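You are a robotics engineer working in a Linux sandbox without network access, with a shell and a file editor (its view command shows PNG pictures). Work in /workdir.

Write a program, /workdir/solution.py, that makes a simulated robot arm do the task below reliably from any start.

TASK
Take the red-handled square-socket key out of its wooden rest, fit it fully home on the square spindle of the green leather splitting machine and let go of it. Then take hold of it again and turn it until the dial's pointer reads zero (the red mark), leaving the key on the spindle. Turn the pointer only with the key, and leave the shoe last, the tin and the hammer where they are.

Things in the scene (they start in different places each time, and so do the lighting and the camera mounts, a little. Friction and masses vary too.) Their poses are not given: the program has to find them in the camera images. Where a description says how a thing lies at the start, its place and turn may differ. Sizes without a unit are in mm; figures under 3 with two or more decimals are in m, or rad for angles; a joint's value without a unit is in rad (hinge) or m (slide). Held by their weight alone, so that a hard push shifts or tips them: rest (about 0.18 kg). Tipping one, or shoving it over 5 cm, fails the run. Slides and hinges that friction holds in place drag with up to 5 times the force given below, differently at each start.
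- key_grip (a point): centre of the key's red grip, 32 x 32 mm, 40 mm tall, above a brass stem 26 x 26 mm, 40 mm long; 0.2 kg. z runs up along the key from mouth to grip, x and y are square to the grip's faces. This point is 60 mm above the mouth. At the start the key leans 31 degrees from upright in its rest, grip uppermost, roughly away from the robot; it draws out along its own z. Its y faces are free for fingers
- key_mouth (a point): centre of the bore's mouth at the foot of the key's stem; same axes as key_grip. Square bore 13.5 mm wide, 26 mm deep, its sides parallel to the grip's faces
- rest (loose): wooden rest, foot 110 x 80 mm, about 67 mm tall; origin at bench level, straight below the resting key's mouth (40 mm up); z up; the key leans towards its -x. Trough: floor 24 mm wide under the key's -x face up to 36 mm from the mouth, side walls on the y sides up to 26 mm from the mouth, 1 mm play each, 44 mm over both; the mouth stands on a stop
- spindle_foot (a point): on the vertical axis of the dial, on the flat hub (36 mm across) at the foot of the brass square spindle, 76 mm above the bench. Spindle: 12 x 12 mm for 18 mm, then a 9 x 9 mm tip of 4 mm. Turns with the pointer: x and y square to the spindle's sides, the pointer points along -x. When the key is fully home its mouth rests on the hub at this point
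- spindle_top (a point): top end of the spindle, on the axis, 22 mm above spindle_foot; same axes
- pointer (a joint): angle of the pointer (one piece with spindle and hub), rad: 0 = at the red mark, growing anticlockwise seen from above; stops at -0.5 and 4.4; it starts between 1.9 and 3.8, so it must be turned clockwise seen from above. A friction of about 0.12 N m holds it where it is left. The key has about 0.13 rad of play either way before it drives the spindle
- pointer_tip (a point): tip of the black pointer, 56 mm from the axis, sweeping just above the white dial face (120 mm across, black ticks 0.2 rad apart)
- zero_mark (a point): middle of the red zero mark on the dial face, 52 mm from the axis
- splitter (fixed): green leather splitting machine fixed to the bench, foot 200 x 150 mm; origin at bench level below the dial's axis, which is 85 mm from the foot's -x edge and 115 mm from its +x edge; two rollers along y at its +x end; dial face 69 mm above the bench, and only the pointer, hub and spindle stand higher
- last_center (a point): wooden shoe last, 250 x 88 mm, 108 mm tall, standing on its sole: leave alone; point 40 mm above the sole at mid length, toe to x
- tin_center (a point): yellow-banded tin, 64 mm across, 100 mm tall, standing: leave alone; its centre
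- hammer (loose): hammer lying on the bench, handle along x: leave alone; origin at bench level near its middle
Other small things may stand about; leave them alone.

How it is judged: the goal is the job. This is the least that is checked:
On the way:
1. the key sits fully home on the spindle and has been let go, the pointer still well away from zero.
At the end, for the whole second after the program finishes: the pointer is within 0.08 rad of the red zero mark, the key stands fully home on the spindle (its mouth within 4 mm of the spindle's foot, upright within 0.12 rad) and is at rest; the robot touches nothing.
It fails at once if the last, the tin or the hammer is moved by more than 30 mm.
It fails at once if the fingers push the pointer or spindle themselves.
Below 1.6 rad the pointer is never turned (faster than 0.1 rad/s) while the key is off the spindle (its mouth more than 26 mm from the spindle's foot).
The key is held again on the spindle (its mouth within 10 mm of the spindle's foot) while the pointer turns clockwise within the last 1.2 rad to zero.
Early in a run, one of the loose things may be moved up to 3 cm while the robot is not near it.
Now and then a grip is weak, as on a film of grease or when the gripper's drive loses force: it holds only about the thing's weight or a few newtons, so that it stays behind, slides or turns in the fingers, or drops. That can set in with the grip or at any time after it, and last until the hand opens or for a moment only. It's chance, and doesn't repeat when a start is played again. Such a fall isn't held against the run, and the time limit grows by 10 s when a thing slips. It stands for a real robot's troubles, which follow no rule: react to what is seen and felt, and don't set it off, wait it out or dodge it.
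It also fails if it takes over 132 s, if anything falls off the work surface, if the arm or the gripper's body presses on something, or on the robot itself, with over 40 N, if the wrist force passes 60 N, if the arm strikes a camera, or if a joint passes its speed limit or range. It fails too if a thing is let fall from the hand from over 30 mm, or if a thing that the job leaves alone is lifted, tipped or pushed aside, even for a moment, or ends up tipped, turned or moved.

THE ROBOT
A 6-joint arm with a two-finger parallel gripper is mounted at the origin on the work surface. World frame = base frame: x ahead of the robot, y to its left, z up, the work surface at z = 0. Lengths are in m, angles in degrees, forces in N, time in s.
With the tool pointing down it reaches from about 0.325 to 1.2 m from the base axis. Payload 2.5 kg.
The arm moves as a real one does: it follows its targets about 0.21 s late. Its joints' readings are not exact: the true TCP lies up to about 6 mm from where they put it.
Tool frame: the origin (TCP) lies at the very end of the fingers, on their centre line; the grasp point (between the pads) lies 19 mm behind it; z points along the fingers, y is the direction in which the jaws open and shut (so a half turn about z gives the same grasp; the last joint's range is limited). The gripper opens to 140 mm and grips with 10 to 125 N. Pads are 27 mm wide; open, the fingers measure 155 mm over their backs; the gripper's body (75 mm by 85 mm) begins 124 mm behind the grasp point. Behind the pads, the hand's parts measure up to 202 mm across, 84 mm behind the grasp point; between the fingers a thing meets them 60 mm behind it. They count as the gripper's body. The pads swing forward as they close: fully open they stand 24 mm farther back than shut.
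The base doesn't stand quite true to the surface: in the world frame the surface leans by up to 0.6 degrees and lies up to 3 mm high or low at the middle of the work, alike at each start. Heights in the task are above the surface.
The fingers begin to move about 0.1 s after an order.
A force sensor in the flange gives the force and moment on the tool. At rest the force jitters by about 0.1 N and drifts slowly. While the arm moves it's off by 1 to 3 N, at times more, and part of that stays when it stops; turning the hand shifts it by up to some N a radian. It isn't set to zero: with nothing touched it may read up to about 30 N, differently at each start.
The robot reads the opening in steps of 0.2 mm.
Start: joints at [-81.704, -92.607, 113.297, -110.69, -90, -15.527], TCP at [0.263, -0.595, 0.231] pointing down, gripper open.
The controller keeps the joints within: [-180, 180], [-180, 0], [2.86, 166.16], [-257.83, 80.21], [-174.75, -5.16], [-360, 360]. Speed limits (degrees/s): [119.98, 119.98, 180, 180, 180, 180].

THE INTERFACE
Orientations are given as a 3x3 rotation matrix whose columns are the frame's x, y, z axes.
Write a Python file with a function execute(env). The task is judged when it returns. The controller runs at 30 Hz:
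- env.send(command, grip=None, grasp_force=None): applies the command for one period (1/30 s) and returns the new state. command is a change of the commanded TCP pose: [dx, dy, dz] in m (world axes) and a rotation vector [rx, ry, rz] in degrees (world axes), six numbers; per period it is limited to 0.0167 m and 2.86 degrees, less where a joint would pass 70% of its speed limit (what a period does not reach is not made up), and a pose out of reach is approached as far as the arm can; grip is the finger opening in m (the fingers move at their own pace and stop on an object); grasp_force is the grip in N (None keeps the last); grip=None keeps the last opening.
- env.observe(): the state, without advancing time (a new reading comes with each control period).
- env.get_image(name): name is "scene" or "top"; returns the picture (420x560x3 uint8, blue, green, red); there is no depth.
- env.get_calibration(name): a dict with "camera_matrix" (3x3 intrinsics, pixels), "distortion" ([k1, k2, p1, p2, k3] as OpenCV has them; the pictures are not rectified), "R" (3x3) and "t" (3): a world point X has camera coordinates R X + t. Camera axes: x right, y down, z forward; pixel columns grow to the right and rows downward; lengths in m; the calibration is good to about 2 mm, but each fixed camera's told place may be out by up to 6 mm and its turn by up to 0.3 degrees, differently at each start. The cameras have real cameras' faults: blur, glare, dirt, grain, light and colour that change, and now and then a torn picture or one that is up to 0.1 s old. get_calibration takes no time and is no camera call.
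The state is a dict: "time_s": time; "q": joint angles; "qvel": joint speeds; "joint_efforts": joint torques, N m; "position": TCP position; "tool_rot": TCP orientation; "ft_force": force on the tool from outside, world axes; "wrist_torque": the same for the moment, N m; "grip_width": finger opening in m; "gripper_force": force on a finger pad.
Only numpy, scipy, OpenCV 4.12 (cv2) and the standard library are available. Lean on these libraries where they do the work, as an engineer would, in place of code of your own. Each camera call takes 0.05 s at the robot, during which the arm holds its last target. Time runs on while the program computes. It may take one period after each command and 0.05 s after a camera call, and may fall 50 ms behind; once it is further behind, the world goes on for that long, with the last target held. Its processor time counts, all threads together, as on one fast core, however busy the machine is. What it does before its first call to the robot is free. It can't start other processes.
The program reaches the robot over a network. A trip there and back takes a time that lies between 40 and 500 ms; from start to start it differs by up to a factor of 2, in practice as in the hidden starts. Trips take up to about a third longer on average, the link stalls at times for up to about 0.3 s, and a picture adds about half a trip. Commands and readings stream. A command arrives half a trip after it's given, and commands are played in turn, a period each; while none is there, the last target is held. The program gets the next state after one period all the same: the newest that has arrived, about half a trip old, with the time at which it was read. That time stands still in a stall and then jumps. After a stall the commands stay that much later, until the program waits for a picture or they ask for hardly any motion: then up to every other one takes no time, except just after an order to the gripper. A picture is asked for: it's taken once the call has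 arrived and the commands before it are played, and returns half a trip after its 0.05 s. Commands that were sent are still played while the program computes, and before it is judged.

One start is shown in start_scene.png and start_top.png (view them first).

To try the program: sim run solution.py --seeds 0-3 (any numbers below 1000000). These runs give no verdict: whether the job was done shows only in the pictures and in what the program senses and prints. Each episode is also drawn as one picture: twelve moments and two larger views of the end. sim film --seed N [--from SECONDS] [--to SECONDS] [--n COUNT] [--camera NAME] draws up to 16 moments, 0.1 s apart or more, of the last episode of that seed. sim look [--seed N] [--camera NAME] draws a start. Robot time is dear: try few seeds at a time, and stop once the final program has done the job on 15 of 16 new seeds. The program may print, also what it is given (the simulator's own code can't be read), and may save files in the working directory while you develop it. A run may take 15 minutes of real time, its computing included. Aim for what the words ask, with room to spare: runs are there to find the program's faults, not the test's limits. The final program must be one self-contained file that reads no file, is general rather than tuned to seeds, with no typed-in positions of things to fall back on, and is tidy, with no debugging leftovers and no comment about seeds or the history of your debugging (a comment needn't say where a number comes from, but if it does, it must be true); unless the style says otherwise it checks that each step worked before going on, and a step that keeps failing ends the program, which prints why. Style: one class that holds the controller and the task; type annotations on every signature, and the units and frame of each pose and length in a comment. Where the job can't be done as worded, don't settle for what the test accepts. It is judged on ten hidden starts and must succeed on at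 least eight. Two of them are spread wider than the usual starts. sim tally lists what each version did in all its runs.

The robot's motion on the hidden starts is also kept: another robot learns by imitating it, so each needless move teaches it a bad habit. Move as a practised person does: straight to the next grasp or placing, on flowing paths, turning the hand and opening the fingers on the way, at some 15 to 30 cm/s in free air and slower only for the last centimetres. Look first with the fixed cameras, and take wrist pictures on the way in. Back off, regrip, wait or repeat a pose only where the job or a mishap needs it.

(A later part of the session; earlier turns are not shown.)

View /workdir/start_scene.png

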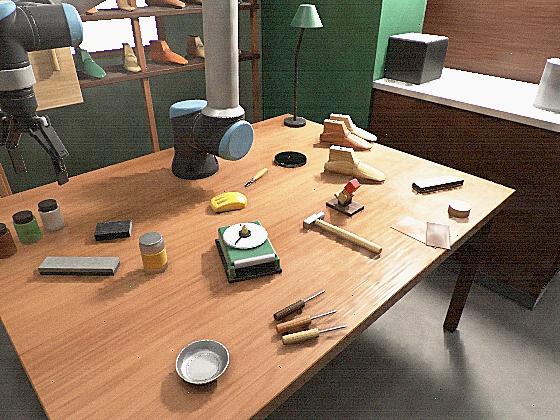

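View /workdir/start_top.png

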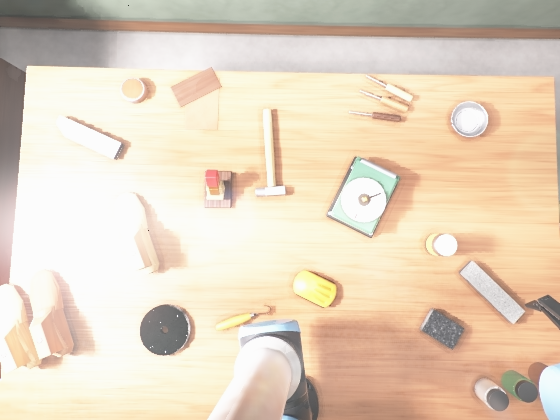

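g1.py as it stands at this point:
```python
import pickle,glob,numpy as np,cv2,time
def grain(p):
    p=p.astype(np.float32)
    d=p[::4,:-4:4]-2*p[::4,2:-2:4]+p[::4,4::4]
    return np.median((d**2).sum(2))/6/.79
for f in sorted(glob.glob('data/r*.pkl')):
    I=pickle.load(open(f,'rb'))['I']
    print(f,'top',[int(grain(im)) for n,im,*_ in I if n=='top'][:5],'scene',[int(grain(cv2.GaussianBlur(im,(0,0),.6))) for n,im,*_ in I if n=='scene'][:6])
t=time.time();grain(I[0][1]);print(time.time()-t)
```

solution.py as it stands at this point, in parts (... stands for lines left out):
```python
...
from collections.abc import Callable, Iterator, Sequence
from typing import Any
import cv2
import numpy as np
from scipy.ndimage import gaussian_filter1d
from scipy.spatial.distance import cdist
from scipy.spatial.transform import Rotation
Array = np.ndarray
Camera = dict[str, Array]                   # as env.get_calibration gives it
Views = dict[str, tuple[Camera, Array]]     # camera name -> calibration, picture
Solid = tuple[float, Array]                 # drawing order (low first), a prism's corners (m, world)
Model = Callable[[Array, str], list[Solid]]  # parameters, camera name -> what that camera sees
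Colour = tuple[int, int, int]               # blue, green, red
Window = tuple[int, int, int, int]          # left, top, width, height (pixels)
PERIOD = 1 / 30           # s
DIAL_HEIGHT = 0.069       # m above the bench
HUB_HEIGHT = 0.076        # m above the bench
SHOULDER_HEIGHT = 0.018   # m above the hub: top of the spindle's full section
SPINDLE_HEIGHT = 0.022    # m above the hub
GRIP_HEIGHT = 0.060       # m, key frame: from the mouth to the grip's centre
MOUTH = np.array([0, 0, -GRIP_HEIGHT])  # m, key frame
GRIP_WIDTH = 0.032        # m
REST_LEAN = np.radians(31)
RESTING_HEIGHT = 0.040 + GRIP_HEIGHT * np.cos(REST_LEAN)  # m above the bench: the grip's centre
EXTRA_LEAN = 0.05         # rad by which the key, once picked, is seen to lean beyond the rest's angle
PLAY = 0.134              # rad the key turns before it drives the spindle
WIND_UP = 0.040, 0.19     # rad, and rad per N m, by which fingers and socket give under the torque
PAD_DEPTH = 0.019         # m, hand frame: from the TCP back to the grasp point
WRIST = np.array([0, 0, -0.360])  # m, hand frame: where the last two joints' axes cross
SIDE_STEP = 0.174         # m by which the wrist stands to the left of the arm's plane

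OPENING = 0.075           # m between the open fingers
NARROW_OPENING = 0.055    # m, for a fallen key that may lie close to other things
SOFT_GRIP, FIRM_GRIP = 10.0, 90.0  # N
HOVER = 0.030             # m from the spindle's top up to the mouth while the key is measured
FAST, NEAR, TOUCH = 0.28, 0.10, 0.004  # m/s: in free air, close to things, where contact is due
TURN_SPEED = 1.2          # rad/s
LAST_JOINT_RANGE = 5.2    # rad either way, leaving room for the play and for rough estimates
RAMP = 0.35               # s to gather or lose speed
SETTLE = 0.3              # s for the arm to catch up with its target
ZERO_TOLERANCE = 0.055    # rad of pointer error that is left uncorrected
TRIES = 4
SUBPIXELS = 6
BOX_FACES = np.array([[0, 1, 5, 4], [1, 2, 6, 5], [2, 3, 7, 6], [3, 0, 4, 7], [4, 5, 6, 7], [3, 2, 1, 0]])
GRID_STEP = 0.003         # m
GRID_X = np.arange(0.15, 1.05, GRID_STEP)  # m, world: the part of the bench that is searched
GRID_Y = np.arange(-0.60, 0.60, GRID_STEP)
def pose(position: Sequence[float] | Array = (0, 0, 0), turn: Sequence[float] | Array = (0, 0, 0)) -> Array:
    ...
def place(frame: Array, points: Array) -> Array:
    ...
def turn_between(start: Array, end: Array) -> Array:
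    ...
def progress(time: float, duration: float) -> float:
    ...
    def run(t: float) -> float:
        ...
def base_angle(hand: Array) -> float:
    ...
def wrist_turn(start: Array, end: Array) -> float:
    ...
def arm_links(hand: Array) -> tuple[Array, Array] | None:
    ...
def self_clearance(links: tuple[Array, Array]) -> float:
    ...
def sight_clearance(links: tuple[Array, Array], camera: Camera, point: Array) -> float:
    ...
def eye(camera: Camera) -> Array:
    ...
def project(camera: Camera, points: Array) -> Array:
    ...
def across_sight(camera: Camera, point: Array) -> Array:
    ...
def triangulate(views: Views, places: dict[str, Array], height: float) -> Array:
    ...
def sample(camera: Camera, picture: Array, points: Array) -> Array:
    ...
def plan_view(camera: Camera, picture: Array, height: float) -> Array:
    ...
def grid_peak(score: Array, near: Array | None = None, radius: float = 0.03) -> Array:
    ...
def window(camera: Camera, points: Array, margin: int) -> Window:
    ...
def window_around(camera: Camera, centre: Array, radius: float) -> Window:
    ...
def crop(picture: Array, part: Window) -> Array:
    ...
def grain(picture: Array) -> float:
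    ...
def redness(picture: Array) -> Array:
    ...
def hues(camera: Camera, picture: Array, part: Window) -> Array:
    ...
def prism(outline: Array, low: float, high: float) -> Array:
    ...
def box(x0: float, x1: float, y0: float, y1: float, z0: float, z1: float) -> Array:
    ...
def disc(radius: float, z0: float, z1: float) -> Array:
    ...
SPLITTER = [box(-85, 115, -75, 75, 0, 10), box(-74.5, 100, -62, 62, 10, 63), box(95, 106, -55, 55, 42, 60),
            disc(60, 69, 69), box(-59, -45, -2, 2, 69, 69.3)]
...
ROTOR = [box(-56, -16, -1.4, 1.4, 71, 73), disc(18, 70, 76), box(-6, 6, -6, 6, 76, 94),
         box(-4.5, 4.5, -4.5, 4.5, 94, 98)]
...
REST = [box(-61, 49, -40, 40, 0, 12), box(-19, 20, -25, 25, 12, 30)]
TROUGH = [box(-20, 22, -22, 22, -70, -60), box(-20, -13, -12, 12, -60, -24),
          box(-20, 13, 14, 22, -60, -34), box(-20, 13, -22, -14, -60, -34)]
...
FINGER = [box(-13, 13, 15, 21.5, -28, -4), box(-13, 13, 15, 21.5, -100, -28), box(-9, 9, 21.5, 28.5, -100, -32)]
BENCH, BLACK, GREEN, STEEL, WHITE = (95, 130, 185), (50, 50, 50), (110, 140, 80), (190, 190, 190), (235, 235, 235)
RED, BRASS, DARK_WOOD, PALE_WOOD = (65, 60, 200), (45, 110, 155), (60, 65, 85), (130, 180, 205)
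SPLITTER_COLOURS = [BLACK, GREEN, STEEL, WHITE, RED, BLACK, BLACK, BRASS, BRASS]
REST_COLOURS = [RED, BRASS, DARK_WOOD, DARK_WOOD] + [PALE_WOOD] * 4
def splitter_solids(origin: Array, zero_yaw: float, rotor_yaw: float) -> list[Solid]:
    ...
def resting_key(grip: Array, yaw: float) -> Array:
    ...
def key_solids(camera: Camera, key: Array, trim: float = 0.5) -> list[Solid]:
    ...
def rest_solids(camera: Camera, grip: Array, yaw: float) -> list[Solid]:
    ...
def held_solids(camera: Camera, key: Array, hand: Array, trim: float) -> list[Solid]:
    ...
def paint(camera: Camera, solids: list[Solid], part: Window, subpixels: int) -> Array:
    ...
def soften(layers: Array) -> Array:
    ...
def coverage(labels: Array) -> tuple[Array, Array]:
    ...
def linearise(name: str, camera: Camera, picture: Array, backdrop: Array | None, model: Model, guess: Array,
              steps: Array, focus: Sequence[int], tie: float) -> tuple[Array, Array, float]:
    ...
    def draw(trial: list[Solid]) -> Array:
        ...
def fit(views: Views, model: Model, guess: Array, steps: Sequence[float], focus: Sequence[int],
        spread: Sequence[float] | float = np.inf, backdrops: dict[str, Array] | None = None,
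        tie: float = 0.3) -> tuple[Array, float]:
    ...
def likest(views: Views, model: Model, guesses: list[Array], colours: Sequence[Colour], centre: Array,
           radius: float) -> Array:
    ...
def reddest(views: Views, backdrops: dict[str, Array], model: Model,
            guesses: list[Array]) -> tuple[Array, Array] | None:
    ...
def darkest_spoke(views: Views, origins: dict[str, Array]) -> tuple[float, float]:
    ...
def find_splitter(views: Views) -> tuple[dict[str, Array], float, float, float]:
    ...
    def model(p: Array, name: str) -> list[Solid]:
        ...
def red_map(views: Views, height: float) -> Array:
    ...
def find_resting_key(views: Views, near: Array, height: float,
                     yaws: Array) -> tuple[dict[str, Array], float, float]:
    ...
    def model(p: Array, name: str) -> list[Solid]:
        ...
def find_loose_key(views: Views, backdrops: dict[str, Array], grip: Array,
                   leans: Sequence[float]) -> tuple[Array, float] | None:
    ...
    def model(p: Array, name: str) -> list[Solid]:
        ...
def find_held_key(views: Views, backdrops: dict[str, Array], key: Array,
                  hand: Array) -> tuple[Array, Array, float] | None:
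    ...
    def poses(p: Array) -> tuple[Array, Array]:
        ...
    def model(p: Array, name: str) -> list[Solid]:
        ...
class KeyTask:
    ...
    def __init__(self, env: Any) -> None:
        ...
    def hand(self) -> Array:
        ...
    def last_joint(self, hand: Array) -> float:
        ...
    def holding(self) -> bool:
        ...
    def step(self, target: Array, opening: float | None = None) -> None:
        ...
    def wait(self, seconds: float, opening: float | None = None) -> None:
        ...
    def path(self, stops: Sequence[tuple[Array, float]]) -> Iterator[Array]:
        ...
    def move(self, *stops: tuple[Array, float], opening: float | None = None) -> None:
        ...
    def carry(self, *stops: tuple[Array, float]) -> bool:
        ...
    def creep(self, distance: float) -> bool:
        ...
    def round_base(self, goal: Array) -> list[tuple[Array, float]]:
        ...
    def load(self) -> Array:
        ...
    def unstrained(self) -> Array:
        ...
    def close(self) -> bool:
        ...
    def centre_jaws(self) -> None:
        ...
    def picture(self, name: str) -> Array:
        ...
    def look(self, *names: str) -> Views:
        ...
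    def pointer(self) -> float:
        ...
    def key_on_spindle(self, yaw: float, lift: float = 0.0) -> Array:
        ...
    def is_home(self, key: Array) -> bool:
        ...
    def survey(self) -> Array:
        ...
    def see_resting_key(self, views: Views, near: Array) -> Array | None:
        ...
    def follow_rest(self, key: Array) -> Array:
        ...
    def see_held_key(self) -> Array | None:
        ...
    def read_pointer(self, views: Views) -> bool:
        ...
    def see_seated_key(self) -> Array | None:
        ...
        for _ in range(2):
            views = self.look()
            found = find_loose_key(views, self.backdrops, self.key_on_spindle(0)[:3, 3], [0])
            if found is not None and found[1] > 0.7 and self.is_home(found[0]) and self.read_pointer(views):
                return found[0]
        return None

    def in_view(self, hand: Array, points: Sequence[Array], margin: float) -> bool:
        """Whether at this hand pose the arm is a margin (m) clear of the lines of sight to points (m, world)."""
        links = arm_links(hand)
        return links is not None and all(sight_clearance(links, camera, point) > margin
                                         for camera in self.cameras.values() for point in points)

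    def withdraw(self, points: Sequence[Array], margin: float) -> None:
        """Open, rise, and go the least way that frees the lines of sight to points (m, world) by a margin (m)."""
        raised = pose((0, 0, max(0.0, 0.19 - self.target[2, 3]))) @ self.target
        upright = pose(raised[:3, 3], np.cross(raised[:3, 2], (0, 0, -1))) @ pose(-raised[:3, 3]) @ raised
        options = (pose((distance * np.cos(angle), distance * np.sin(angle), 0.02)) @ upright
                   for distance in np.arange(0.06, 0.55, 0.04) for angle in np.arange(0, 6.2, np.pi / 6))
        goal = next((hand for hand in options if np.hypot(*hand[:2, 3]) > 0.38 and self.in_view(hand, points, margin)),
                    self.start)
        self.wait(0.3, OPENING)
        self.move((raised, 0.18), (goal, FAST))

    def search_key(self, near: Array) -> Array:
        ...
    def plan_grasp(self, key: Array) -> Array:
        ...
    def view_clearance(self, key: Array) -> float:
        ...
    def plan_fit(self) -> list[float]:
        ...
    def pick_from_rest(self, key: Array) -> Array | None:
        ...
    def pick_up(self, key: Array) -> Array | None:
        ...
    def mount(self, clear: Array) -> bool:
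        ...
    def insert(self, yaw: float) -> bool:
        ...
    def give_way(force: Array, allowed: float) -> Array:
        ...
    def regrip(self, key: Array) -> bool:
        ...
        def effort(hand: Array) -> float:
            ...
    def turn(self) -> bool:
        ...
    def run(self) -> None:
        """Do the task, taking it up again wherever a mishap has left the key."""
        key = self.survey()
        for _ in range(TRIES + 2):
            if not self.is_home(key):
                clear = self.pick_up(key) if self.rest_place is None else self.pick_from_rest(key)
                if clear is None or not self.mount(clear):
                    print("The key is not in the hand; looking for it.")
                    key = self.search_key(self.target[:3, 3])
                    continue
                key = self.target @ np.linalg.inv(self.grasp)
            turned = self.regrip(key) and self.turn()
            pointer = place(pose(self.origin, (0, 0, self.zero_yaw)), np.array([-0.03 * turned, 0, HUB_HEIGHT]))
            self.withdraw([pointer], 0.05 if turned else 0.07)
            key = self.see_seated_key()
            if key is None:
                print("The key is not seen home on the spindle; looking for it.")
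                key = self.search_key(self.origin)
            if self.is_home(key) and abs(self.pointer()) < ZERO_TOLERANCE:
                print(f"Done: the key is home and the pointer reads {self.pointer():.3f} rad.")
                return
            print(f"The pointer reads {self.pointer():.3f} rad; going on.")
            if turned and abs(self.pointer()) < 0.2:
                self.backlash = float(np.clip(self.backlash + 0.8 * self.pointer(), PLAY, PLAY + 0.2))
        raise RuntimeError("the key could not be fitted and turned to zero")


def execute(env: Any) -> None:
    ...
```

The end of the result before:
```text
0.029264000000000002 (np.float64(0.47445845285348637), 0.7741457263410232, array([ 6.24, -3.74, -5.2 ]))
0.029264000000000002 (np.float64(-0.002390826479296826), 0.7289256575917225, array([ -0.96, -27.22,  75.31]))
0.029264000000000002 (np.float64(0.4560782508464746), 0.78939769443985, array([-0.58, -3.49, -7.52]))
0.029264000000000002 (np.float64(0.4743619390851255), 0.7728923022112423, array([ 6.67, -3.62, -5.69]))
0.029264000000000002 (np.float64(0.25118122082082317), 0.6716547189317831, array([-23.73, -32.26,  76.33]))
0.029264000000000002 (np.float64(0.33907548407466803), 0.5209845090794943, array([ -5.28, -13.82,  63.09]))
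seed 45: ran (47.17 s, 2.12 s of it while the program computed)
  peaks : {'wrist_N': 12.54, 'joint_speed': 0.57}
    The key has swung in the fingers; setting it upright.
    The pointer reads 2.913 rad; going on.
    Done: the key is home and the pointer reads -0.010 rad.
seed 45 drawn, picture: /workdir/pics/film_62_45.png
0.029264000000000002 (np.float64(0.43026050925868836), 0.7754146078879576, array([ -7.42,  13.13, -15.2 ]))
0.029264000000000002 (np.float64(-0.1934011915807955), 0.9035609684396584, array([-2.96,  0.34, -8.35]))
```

```bash
cd /workdir && python3 - <<'E'
import pickle,numpy as np
np.set_printoptions(suppress=True,precision=1,linewidth=200)
D=pickle.load(open('/workdir/data/r45.pkl','rb'));S=D['S']
for e in D['N']['ev']: print(e['name'],e['i0'],e.get('i1'),e['j0'],e.get('j1'),e['r'] if isinstance(e.get('r'),(bool,np.bool_)) else '')
e=[e for e in D['N']['ev'] if e['name']=='regrip'][0]
for i in range(e['i0'],e['i1']+40,5):
    s=S[i][2];print(i,S[i][1],s['position']*1000,s['ft_force'],round(s['grip_width']*1000,1),round(s['gripper_force'],1))
E
```

```text
survey 0 0 0 5 
pick_from_rest 0 125 5 9 
follow_rest 67 67 5 9 
close 105 125 9 9 True
see_held_key 226 226 9 14 
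see_held_key 297 297 14 19 
insert 297 506 19 19 True
regrip 506 604 19 19 True
close 603 604 19 19 True
turn 604 632 19 19 False
withdraw 632 674 19 19 
see_seated_key 674 674 19 24 
read_pointer 674 674 24 24 True
regrip 674 758 24 24 True
close 757 758 24 24 True
turn 758 853 24 24 True
withdraw 853 895 24 24 
see_seated_key 895 895 24 29 
read_pointer 895 895 29 29 True
506 0.075 [590.3 182.8 127. ] [-2.4 -4.6  3.7] 29.3 89.1
511 0.075 [590.3 182.7 127.1] [ 1.2 -4.8 -1.5] 29.3 88.6
516 None [590.2 182.7 127.1] [ 2.2 -4.9 -3.5] 29.3 88.3
521 None [589.8 182.5 126.6] [ 2.1 -9.1 -7.4] 62.0 0.0
526 None [589.8 182.4 126.6] [ 2.3 -9.1 -7.3] 74.9 0.0
531 None [589.5 182.4 126.3] [ 1.6 -8.8 -7.4] 74.9 0.0
536 None [589.1 182.2 125.9] [ 1.2 -9.2 -8. ] 74.9 0.0
541 None [588.2 181.3 125.4] [ 1.6 -9.6 -7.8] 74.9 0.0
546 None [587.  180.5 125.2] [ 1.6 -9.5 -8.4] 74.9 0.0
551 None [585.4 179.9 125.1] [  1.1 -10.4  -7.5] 74.9 0.0
556 None [583.7 179.2 124.9] [  0.8 -10.5  -7.5] 74.9 0.0
561 None [582.1 178.6 124.7] [  1.7 -10.8  -7.6] 74.9 0.0
566 None [580.4 177.9 124.4] [  1.9 -11.1  -8.6] 74.9 0.0
571 0.0525 [578.8 177.3 124.2] [  2.  -10.   -7.7] 74.9 0.0
576 0.045 [577.8 176.9 124.3] [  0.8 -11.8  -8.1] 74.9 0.0
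581 0.037500000000000006 [577.4 176.7 124.3] [  1.5 -11.   -7.8] 74.9 0.0
586 0.03 [577.3 176.6 124.4] [  1.1 -11.6  -8. ] 48.1 0.0
591 0.0225 [577.3 176.6 124.4] [  1.5 -11.5  -7.8] 40.9 0.0
596 0.015 [577.3 176.6 124.4] [  1.4 -11.2  -7.4] 33.2 0.3
601 0.0 [577.4 176.6 124.5] [  2.  -11.3  -6.9] 31.5 11.4
606 None [577.4 176.6 124.5] [  2.2 -11.7  -7.2] 31.5 11.4
611 None [577.4 176.6 124.5] [  2.2 -11.6  -7.4] 31.7 7.5
616 None [577.4 176.6 124.5] [  2.3 -11.4  -8. ] 31.7 7.4
621 None [577.4 176.6 124.5] [  2.7 -11.4  -8.1] 31.7 7.4
626 None [577.6 176.6 124.7] [  2.5 -10.2  -8.5] 31.7 7.3
631 None [577.7 176.6 124.8] [  2.5 -10.9  -8.8] 34.2 7.5
636 0.075 [577.6 176.5 124.7] [  0.7 -12.1  -7.5] 38.9 7.5
641 None [577.5 176.6 124.7] [ -0.6 -10.5  -7.8] 41.7 7.5
```

```bash
cd /workdir && md5sum solution.py && sim run solution.py --seeds 300-307 | sed 's/(forces.*limit)//'
```

```text
eafd4e9f82faf272268eaeb25ed04635  solution.py
seed 300: ran (30.72 s, 1.56 s of it while the program computed)
  peaks : {'wrist_N': 28.41, 'joint_speed': 0.42}
  printed:
    Done: the key is home and the pointer reads -0.049 rad.
seed 301: ran (36.24 s, 2.62 s of it while the program computed)
  peaks : {'wrist_N': 17.2, 'joint_speed': 0.42}
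  printed:
    The key is not seen home on the spindle; looking for it.
    Done: the key is home and the pointer reads -0.002 rad.
seed 302: ran (29.33 s, 1.89 s of it while the program computed)
  peaks : {'wrist_N': 20.64, 'joint_speed': 0.5}
  printed:
    Done: the key is home and the pointer reads -0.024 rad.
seed 303: ran (35.55 s, 1.21 s of it while the program computed)
  peaks : {'wrist_N': 17.95, 'joint_speed': 0.38}
  printed:
    Done: the key is home and the pointer reads -0.008 rad.
seed 304: ran (31.31 s, 1.41 s of it while the program computed)
  peaks : {'wrist_N': 11.0, 'joint_speed': 0.4}
  printed:
    Done: the key is home and the pointer reads 0.012 rad.
seed 305: ran (34.44 s, 1.64 s of it while the program computed)
  peaks : {'wrist_N': 35.5, 'joint_speed': 0.54}
  printed:
    Done: the key is home and the pointer reads 0.014 rad.
seed 306: ran (29.92 s, 1.54 s of it while the program computed)
  peaks : {'wrist_N': 19.2, 'joint_speed': 0.39}
  printed:
    Done: the key is home and the pointer reads -0.010 rad.
seed 307: ran (29.47 s, 1.73 s of it while the program computed)
  peaks : {'wrist_N': 25.37, 'joint_speed': 0.44}
  printed:
    Done: the key is home and the pointer reads -0.015 rad.
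seed 300 drawn, picture: /workdir/pics/film_70_300.png
seed 301 drawn, picture: /workdir/pics/film_70_301.png
seed 302 drawn, picture: /workdir/pics/film_70_302.png
seed 303 drawn, picture: /workdir/pics/film_70_303.png
seed 304 drawn, picture: /workdir/pics/film_70_304.png
seed 305 drawn, picture: /workdir/pics/film_70_305.png
seed 306 drawn, picture: /workdir/pics/film_70_306.png
seed 307 drawn, picture: /workdir/pics/film_70_307.png
8 run
```

```bash
cd /workdir && sim run solution.py --seeds 308-315 | sed 's/(forces.*limit)//'
```

View /workdir/pics/film_70_301.png

```text
seed 308: ran (30.24 s, 1.61 s of it while the program computed)
  peaks : {'wrist_N': 27.8, 'joint_speed': 0.48}
  printed:
    Done: the key is home and the pointer reads 0.006 rad.
seed 309: ran (33.8 s, 1.44 s of it while the program computed)
  peaks : {'wrist_N': 21.84, 'joint_speed': 0.38}
  printed:
    Done: the key is home and the pointer reads -0.052 rad.
seed 310: ran (30.88 s, 1.43 s of it while the program computed)
  peaks : {'wrist_N': 29.82, 'joint_speed': 0.41}
  printed:
    Done: the key is home and the pointer reads -0.014 rad.
seed 311: ran (30.38 s, 1.41 s of it while the program computed)
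  peaks : {'wrist_N': 21.39, 'joint_speed': 0.42}
  printed:
    Done: the key is home and the pointer reads -0.019 rad.
seed 312: ran (29.42 s, 1.32 s of it while the program computed)
  peaks : {'wrist_N': 16.04, 'joint_speed': 0.38}
  printed:
    Done: the key is home and the pointer reads 0.022 rad.
seed 313: ran (29.28 s, 1.48 s of it while the program computed)
  peaks : {'wrist_N': 26.79, 'joint_speed': 0.42}
  printed:
    Done: the key is home and the pointer reads -0.031 rad.
seed 314: ran (47.12 s, 1.52 s of it while the program computed)
  peaks : {'wrist_N': 31.08, 'joint_speed': 0.5}
  printed:
    The pointer reads 1.012 rad; going on.
    The pointer reads -0.349 rad; going on.
    Done: the key is home and the pointer reads 0.017 rad.
seed 315: ran (30.96 s, 1.48 s of it while the program computed)
  peaks : {'wrist_N': 20.98, 'joint_speed': 0.38}
  printed:
    Done: the key is home and the pointer reads -0.004 rad.
seed 308 drawn, picture: /workdir/pics/film_78_308.png
seed 309 drawn, picture: /workdir/pics/film_78_309.png
seed 310 drawn, picture: /workdir/pics/film_78_310.png
seed 311 drawn, picture: /workdir/pics/film_78_311.png
seed 312 drawn, picture: /workdir/pics/film_78_312.png
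seed 313 drawn, picture: /workdir/pics/film_78_313.png
seed 314 drawn, picture: /workdir/pics/film_78_314.png
seed 315 drawn, picture: /workdir/pics/film_78_315.png
8 run
```

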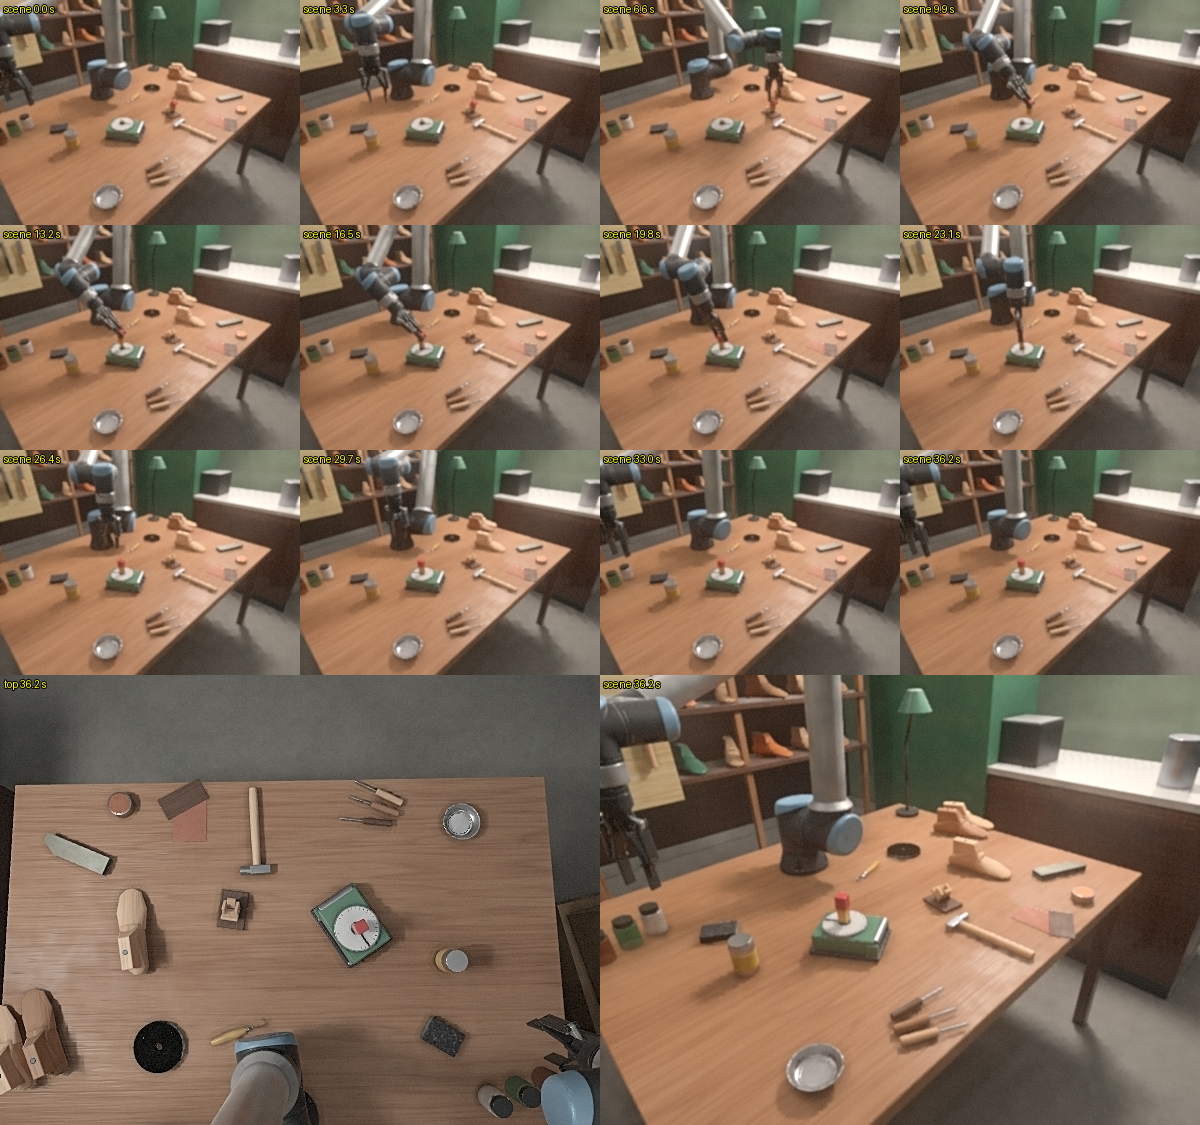

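```bash
cd /workdir && python3 - <<'E'
import cv2,glob,numpy as np
o=[]
for s in range(300,316):
    im=cv2.imread(glob.glob(f'pics/film_*_{s}.png')[0]);row=[]
    for part in (im[675:,:600],im[675:,600:]):
        f=part.astype(np.float32);g=cv2.blur(((f[...,1]-f[...,2]>15)&(f[...,1]-f[...,0]>5)).astype(np.float32),(61,61))
        g[:(110 if not row else 190)]=0
        y,x=np.unravel_index(g.argmax(),g.shape);y-=0 if not row else 18
        c=cv2.resize(cv2.getRectSubPix(part,(110,110),(float(x),float(y))),(230,230),interpolation=cv2.INTER_CUBIC);cv2.putText(c,str(s),(3,15),0,.5,(0,255,255));row.append(c)
    o+=row
cv2.imwrite('z.png',np.vstack([np.hstack(o[i:i+8]) for i in range(0,32,8)]))
E
sim film --seed 314 --from 22 --to 47 --n 16 --camera top; sim tally | tail -30; md5sum solution.py
python3 - <<'E'
import ast
t=ast.parse(open('/workdir/solution.py').read())
for n in ast.walk(t):
    if isinstance(n,ast.FunctionDef):
        a=n.args.args+([n.args.vararg] if n.args.vararg else [])+n.args.kwonlyargs
        if n.returns is None or any(x.annotation is None and x.arg!='self' for x in a):print('untyped',n.name)
E
awk 'length>120' solution.py; grep -n -i 'seed\|debug\|open(' solution.py
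```

View /workdir/z.png

```text
picture: /workdir/pics/part_2_314.png
versions 1-41: 41 runs
version 42, dev.py: 1 runs, on seeds 106; peak wrist force 22 N, highest fall 0 mm, largest shift of a thing to be left alone 1 mm
version 43, dev.py: 1 runs, on seeds 107; peak wrist force 18 N, highest fall 0 mm, largest shift of a thing to be left alone 8 mm
version 44, solution.py: 8 runs, on seeds 200-207; peak wrist force 30 N, highest fall 0 mm, largest shift of a thing to be left alone 9 mm
version 45, dev.py: 1 runs, on seeds 30; peak wrist force 25 N, highest fall 35 mm, largest shift of a thing to be left alone 2 mm
version 46, dev.py: 1 runs, on seeds 31; peak wrist force 8 N, highest fall 0 mm, largest shift of a thing to be left alone 0 mm
version 47, inj.py: 4 runs, on seeds 40-43; peak wrist force 12 N, highest fall 0 mm, largest shift of a thing to be left alone 1 mm
version 48, dev.py: 1 runs, on seeds 31; peak wrist force 16 N, highest fall 0 mm, largest shift of a thing to be left alone 1 mm
version 49, dev.py: 1 runs, on seeds 44; peak wrist force 26 N, highest fall 14 mm, largest shift of a thing to be left alone 1 mm
version 50, dev.py: 1 runs, on seeds 44; peak wrist force 21 N, highest fall 0 mm, largest shift of a thing to be left alone 1 mm
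version 51, dev.py: 1 runs, on seeds 45; peak wrist force 9 N, highest fall 0 mm, largest shift of a thing to be left alone 6 mm
version 52, dev.py: 1 runs, on seeds 45; peak wrist force 12 N, highest fall 0 mm, largest shift of a thing to be left alone 6 mm
version 53, solution.py as it stands: 16 runs, on seeds 300-315; peak wrist force 36 N, highest fall 0 mm, largest shift of a thing to be left alone 7 mm
eafd4e9f82faf272268eaeb25ed04635  solution.py
```

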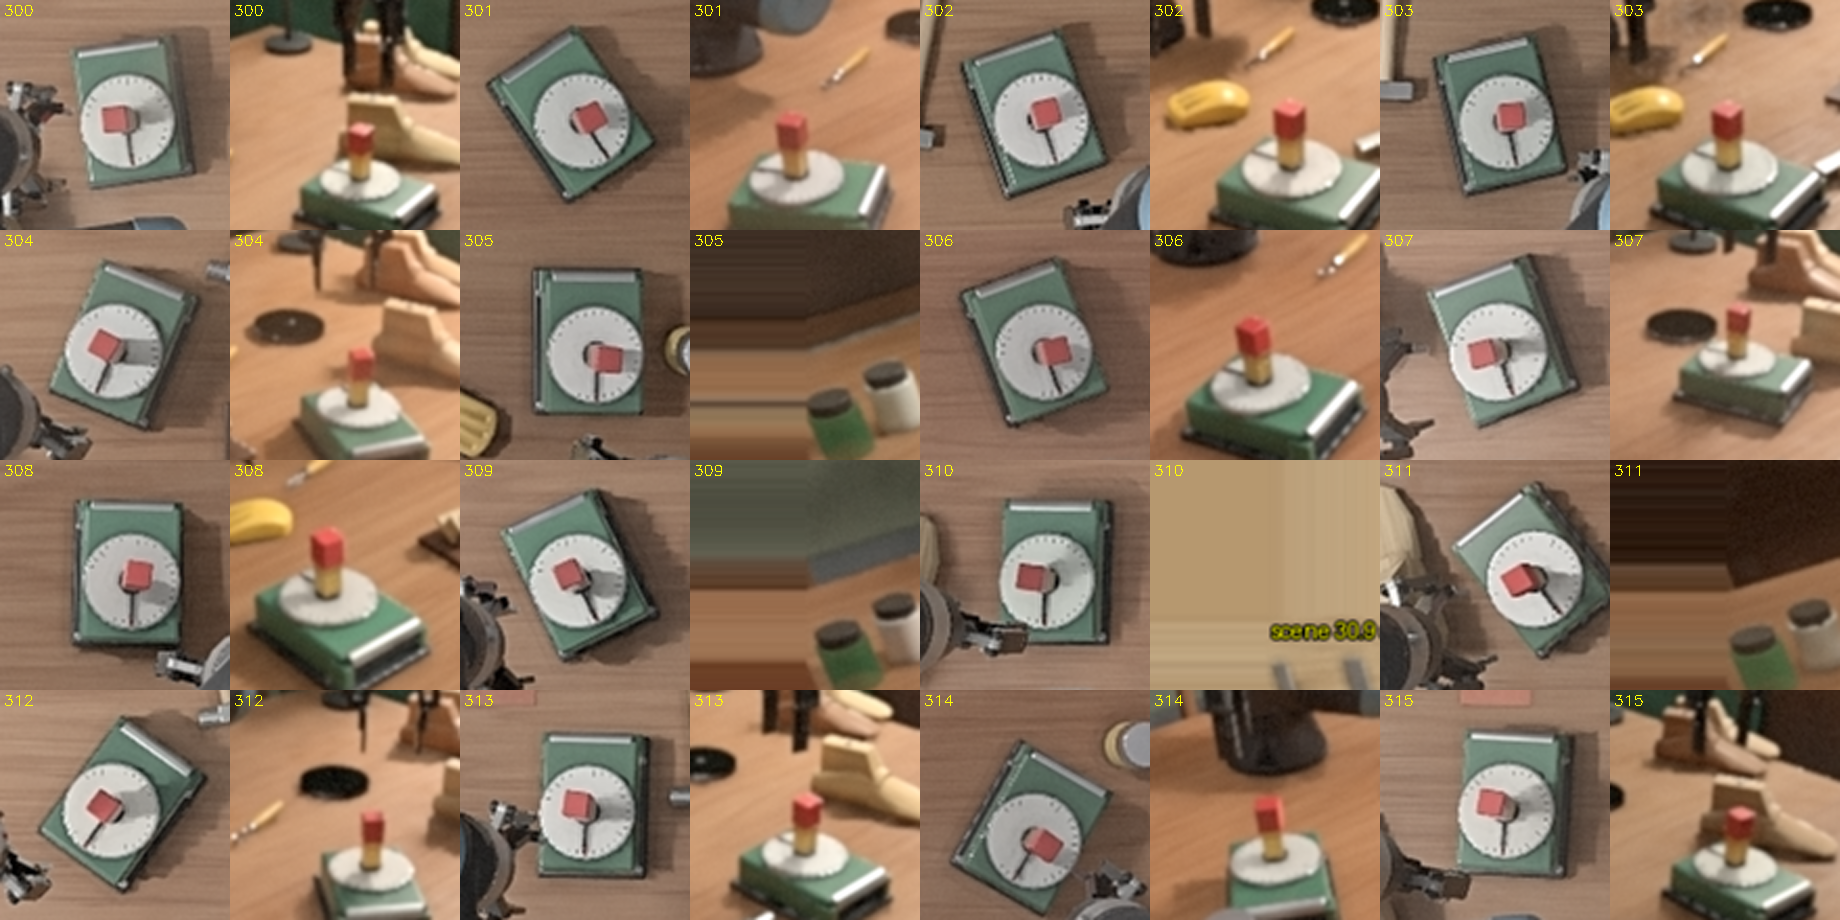

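```bash
cd /workdir && python3 - <<'E'
import pickle,numpy as np,cv2
o=[]
for s in (107,45):
    I=[(im,st['time_s']) for n,im,st,_ in pickle.load(open(f'data/r{s}.pkl','rb'))['I'] if n=='top'];print([round(t,1) for _,t in I])
    a,b=[cv2.GaussianBlur(x[0],(0,0),.7).astype(np.float32) for x in (I[0],I[-1])];b*=np.median(a,(0,1))/np.median(b,(0,1))
    o.append(np.hstack([I[0][0],I[-1][0],np.clip(128+2.5*(b-a),0,255).astype('uint8')]))
cv2.imwrite('z.png',np.vstack(o))
E
sim tally --help 2>&1 | head
```

View /workdir/z.png

View /workdir/pics/part_2_314.png

```text
[0.4, 10.5, 28.9]
[0.3, 13.1, 18.2, 33.7, 43.7]
usage: sim tally [-h] [program]

positional arguments:
  program

options:
  -h, --help  show this help message and exit
```

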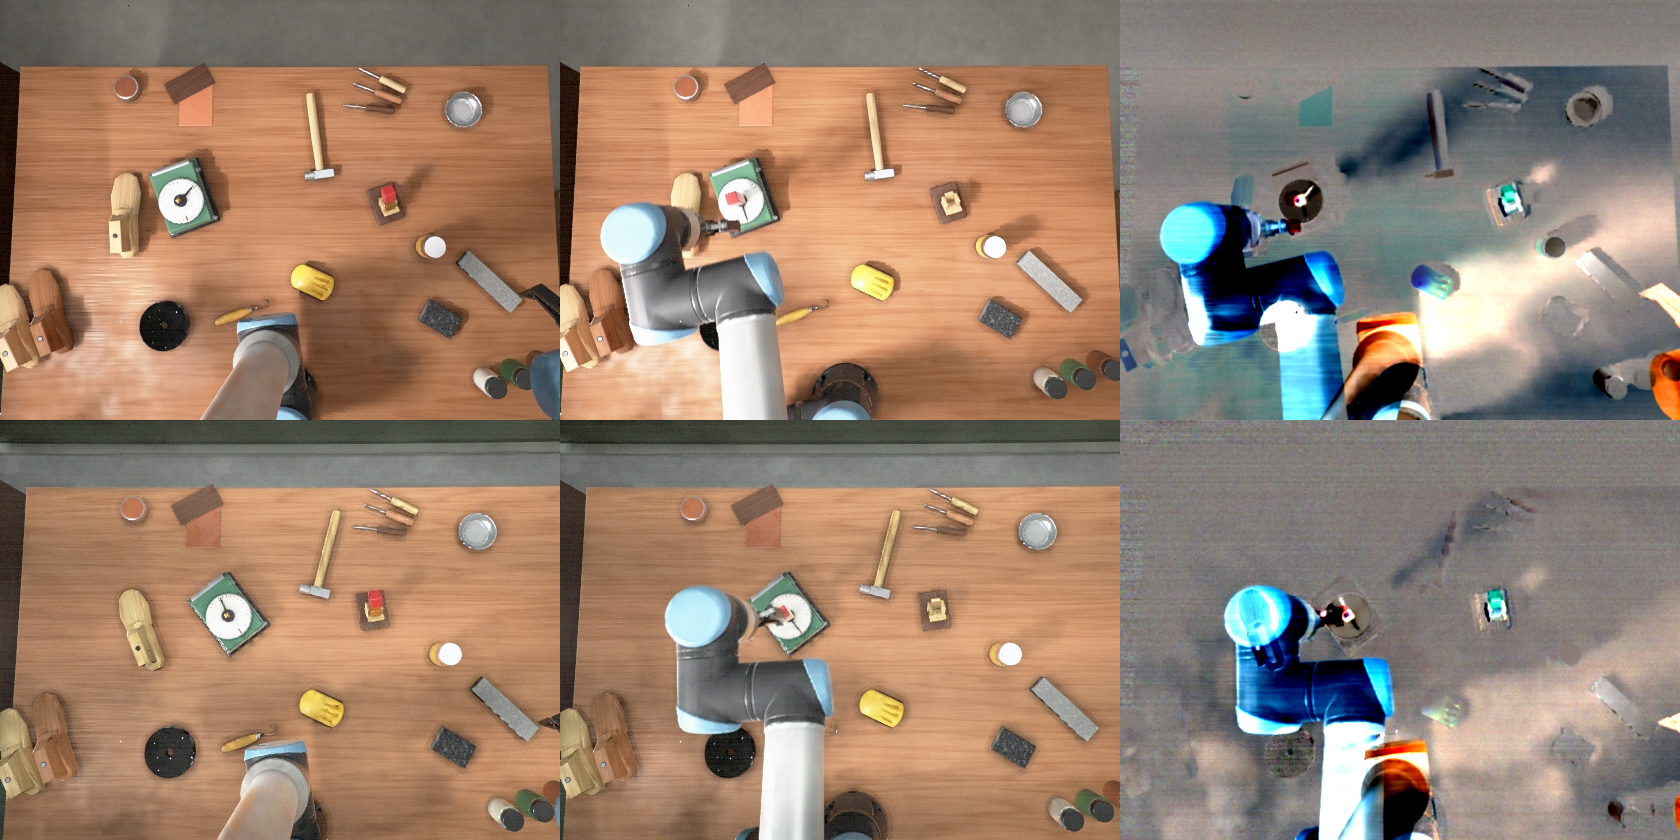

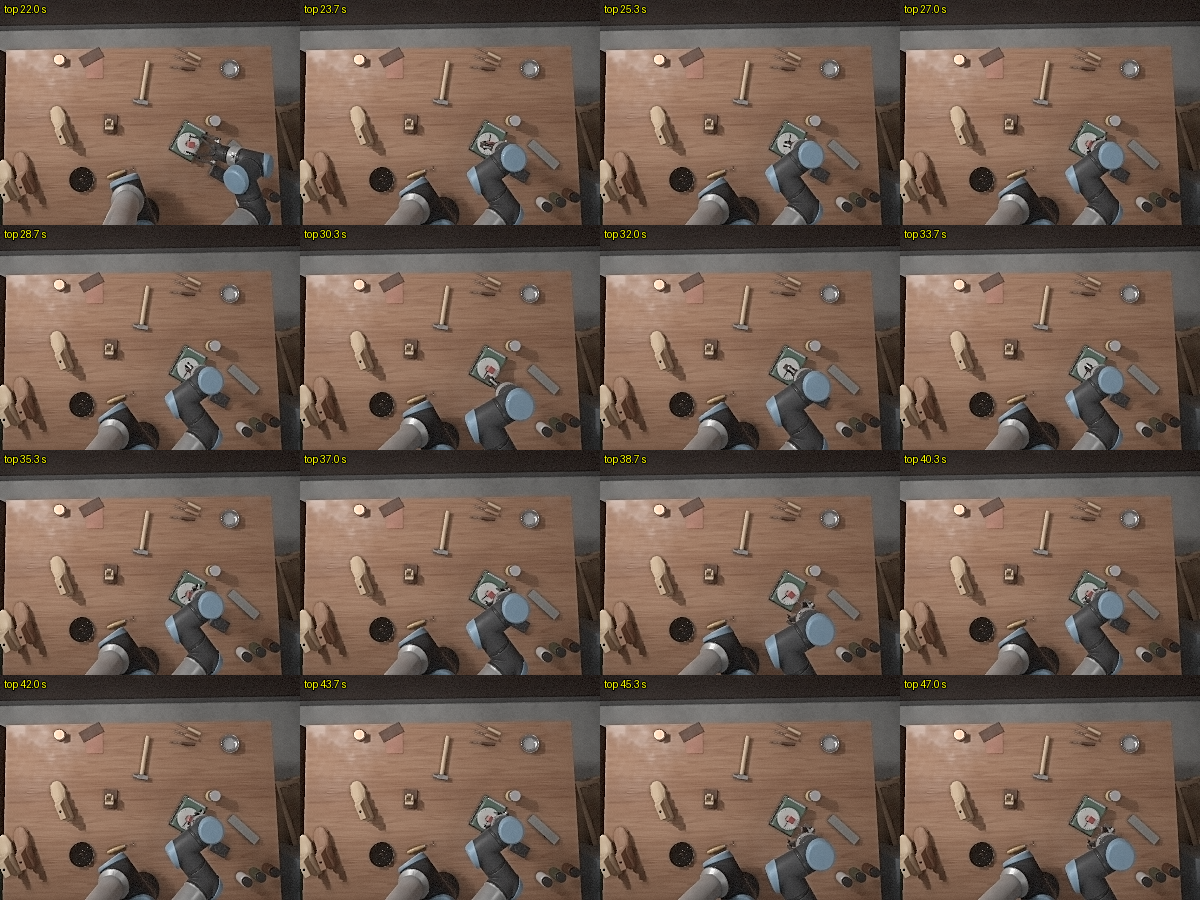

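```bash
cd /workdir && for r in "29.6 31.1" "37.6 39.1"; do set -- $r; sim film --seed 314 --from $1 --to $2 --n 4 --camera top; done; python3 - <<'E'
import cv2,glob,os
for f in sorted(glob.glob('pics/part_*_314.png'),key=os.path.getmtime):print(f,cv2.imread(f).shape)
E
```

```text
picture: /workdir/pics/part_3_314.png
picture: /workdir/pics/part_4_314.png
pics/part_2_314.png (900, 1200, 3)
pics/part_3_314.png (900, 1200, 3)
pics/part_4_314.png (900, 1200, 3)
```

```bash
cd /workdir && python3 - <<'E'
import cv2,numpy as np
o=[]
for k in (3,4):
    im=cv2.imread(f'pics/part_{k}_314.png');row=[]
    for y in (0,450):
        for x in (0,600):
            row.append(cv2.resize(im[y+230:y+350,x+320:x+440],(450,450),interpolation=cv2.INTER_CUBIC))
    o.append(np.hstack(row))
cv2.imwrite('z.png',np.vstack(o))
E
```

View /workdir/z.png

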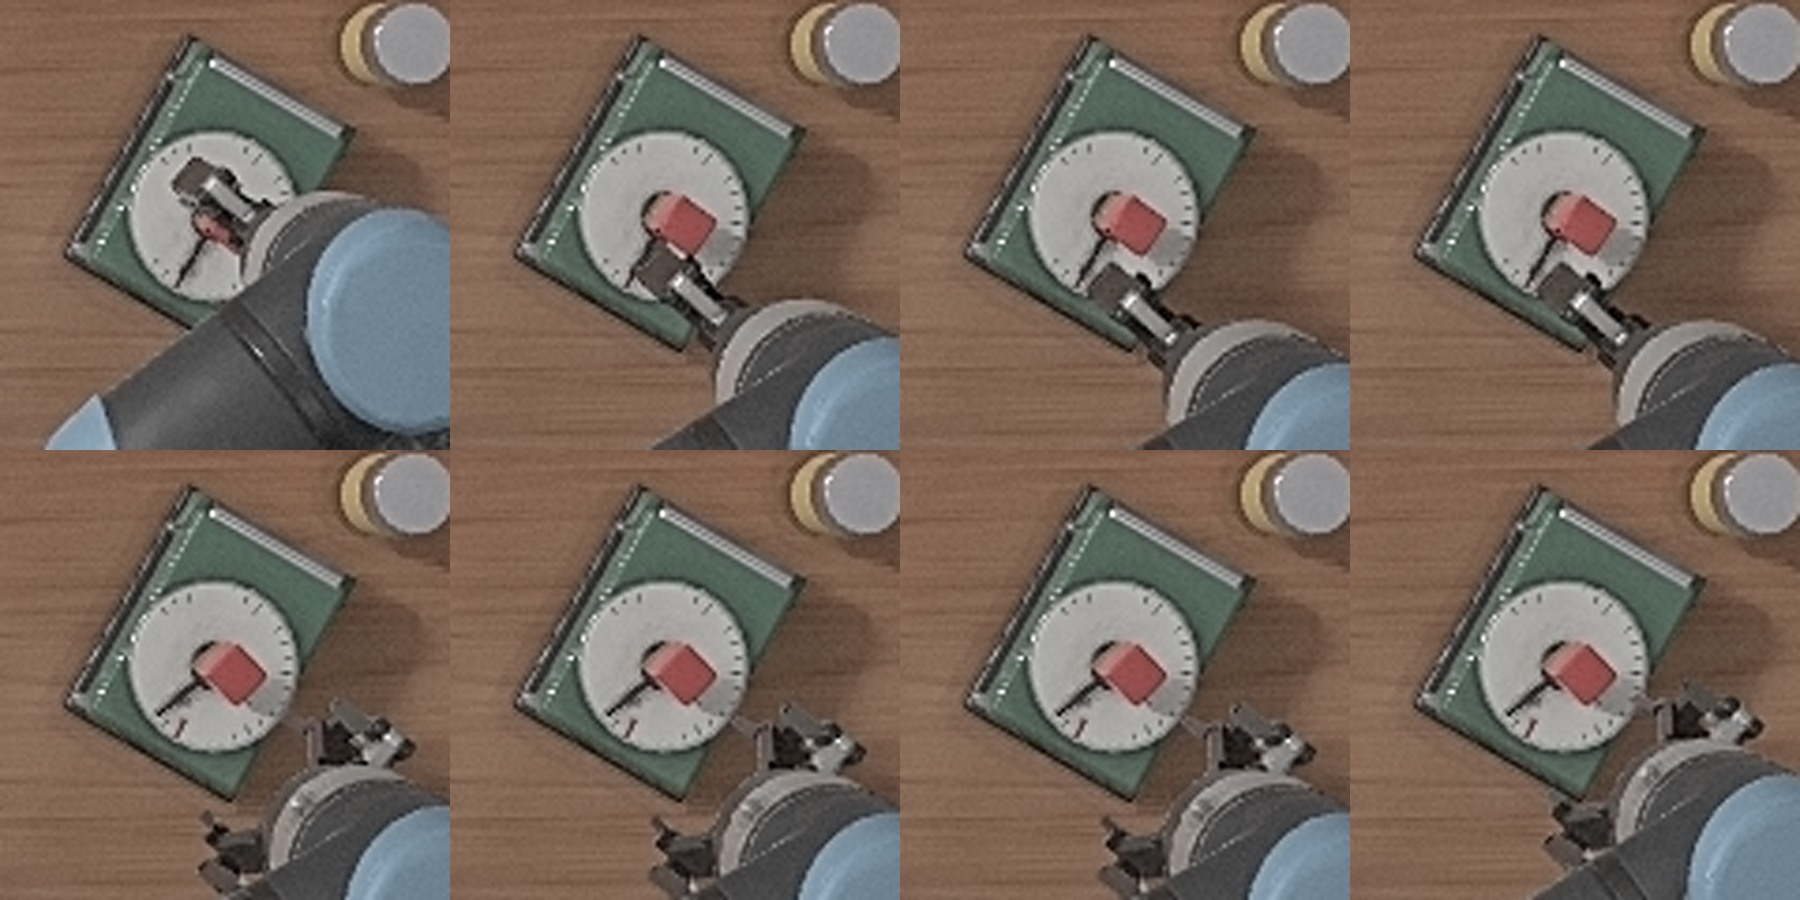

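```bash
cd /workdir && cp solution.py prev.py && python3 - <<'E'
s=open('solution.py').read()
old=s[s.index("    def in_view(self"):s.index("    def withdraw(self")]
s=s.replace(old,'''    def in_view(self, hand: Array, points: Sequence[Array], margin: float) -> bool:
        """Whether at this hand pose the arm and its open fingers are a margin (m) clear of the lines of
        sight to points (m, world)."""
        links = arm_links(hand)
        if links is None:
            return False
        finger = np.linspace((0, 0.045, -0.02), (0, 0.060, -0.13), 6)  # m, hand frame
        fingers = place(hand, np.vstack([finger, finger * (1, -1, 1)])), np.tile(np.linspace(0.012, 0.027, 6), 2)
        return all(sight_clearance(spheres, camera, point) > margin
                   for spheres in (links, fingers) for camera in self.cameras.values() for point in points)

''')
old=s[s.index("            pointer = place(pose(self.origin, (0, 0, self.zero_yaw))"):s.index("            key = self.see_seated_key()\n            if key is None:")]
s=s.replace(old,'''            self.withdraw([self.origin + (0, 0, DIAL_HEIGHT)], 0.065)  # a finger over the dial looks like a pointer
''')
s=s.replace("WIND_UP = 0.040, 0.19 ","WIND_UP = 0.033, 0.19 ")
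open('solution.py','w').write(s)
E
awk 'length>120' solution.py; cat > w1.py <<'E'
import pickle,glob,numpy as np,types,time
Ms=[]
for f in('prev.py','solution.py'):
    M=types.ModuleType('m');exec(open(f).read(),M.__dict__);Ms.append(M)
for f in sorted(glob.glob('data/r*.pkl')):
    ev=[e for e in pickle.load(open(f,'rb'))['N'].get('ev',[]) if e['name']=='withdraw' and len(e['a'])>1 and len(e['a'][0])==1]
    for e in ev[:1]:
        out=[]
        for M in Ms:
            T=M.KeyTask.__new__(M.KeyTask);T.__dict__.update(e['pre']);T.wait=lambda*a:None;G=[];T.move=lambda*a:G.append(a[-1][0]);t=time.process_time()
            T.withdraw(*(e['a'] if M is Ms[0] else ([T.origin+(0,0,.069)],.065)));out.append('%.2f (%.2fs)'%(np.linalg.norm((G[0]-T.target)[:2,3]),time.process_time()-t))
        print(f,*out)
E
OMP_NUM_THREADS=1 OPENBLAS_NUM_THREADS=1 python3 w1.py; python3 k2.py 60 | tail -5
```

```text
data/r0.pkl 0.06 (0.01s) 0.10 (0.01s)
data/r1.pkl 0.14 (0.01s) 0.14 (0.01s)
data/r100.pkl 0.06 (0.00s) 0.06 (0.00s)
data/r101.pkl 0.18 (0.02s) 0.18 (0.02s)
data/r102.pkl 0.10 (0.01s) 0.10 (0.01s)
data/r103.pkl 0.10 (0.01s) 0.14 (0.01s)
data/r104.pkl 0.06 (0.00s) 0.10 (0.01s)
data/r105.pkl 0.10 (0.01s) 0.10 (0.01s)
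data/r106.pkl 0.10 (0.01s) 0.14 (0.01s)
data/r107.pkl 0.10 (0.01s) 0.14 (0.02s)
data/r11.pkl 0.06 (0.00s) 0.10 (0.01s)
data/r12.pkl 0.14 (0.01s) 0.14 (0.01s)
data/r13.pkl 0.14 (0.02s) 0.14 (0.01s)
data/r15.pkl 0.06 (0.00s) 0.06 (0.00s)
data/r17.pkl 0.10 (0.01s) 0.14 (0.01s)
data/r2.pkl 0.10 (0.01s) 0.14 (0.02s)
data/r22.pkl 0.14 (0.01s) 0.14 (0.01s)
data/r3.pkl 0.14 (0.01s) 0.14 (0.01s)
data/r30.pkl 0.06 (0.00s) 0.10 (0.01s)
data/r31.pkl 0.14 (0.01s) 0.14 (0.01s)
data/r4.pkl 0.10 (0.01s) 0.14 (0.01s)
data/r44.pkl 0.10 (0.01s) 0.14 (0.01s)
data/r45.pkl 0.10 (0.01s) 0.14 (0.01s)
data/r5.pkl 0.14 (0.01s) 0.10 (0.01s)
data/r6.pkl 0.06 (0.00s) 0.10 (0.01s)
data/r7.pkl 0.14 (0.01s) 0.14 (0.01s)
data/r8.pkl 0.06 (0.00s) 0.10 (0.01s)
```

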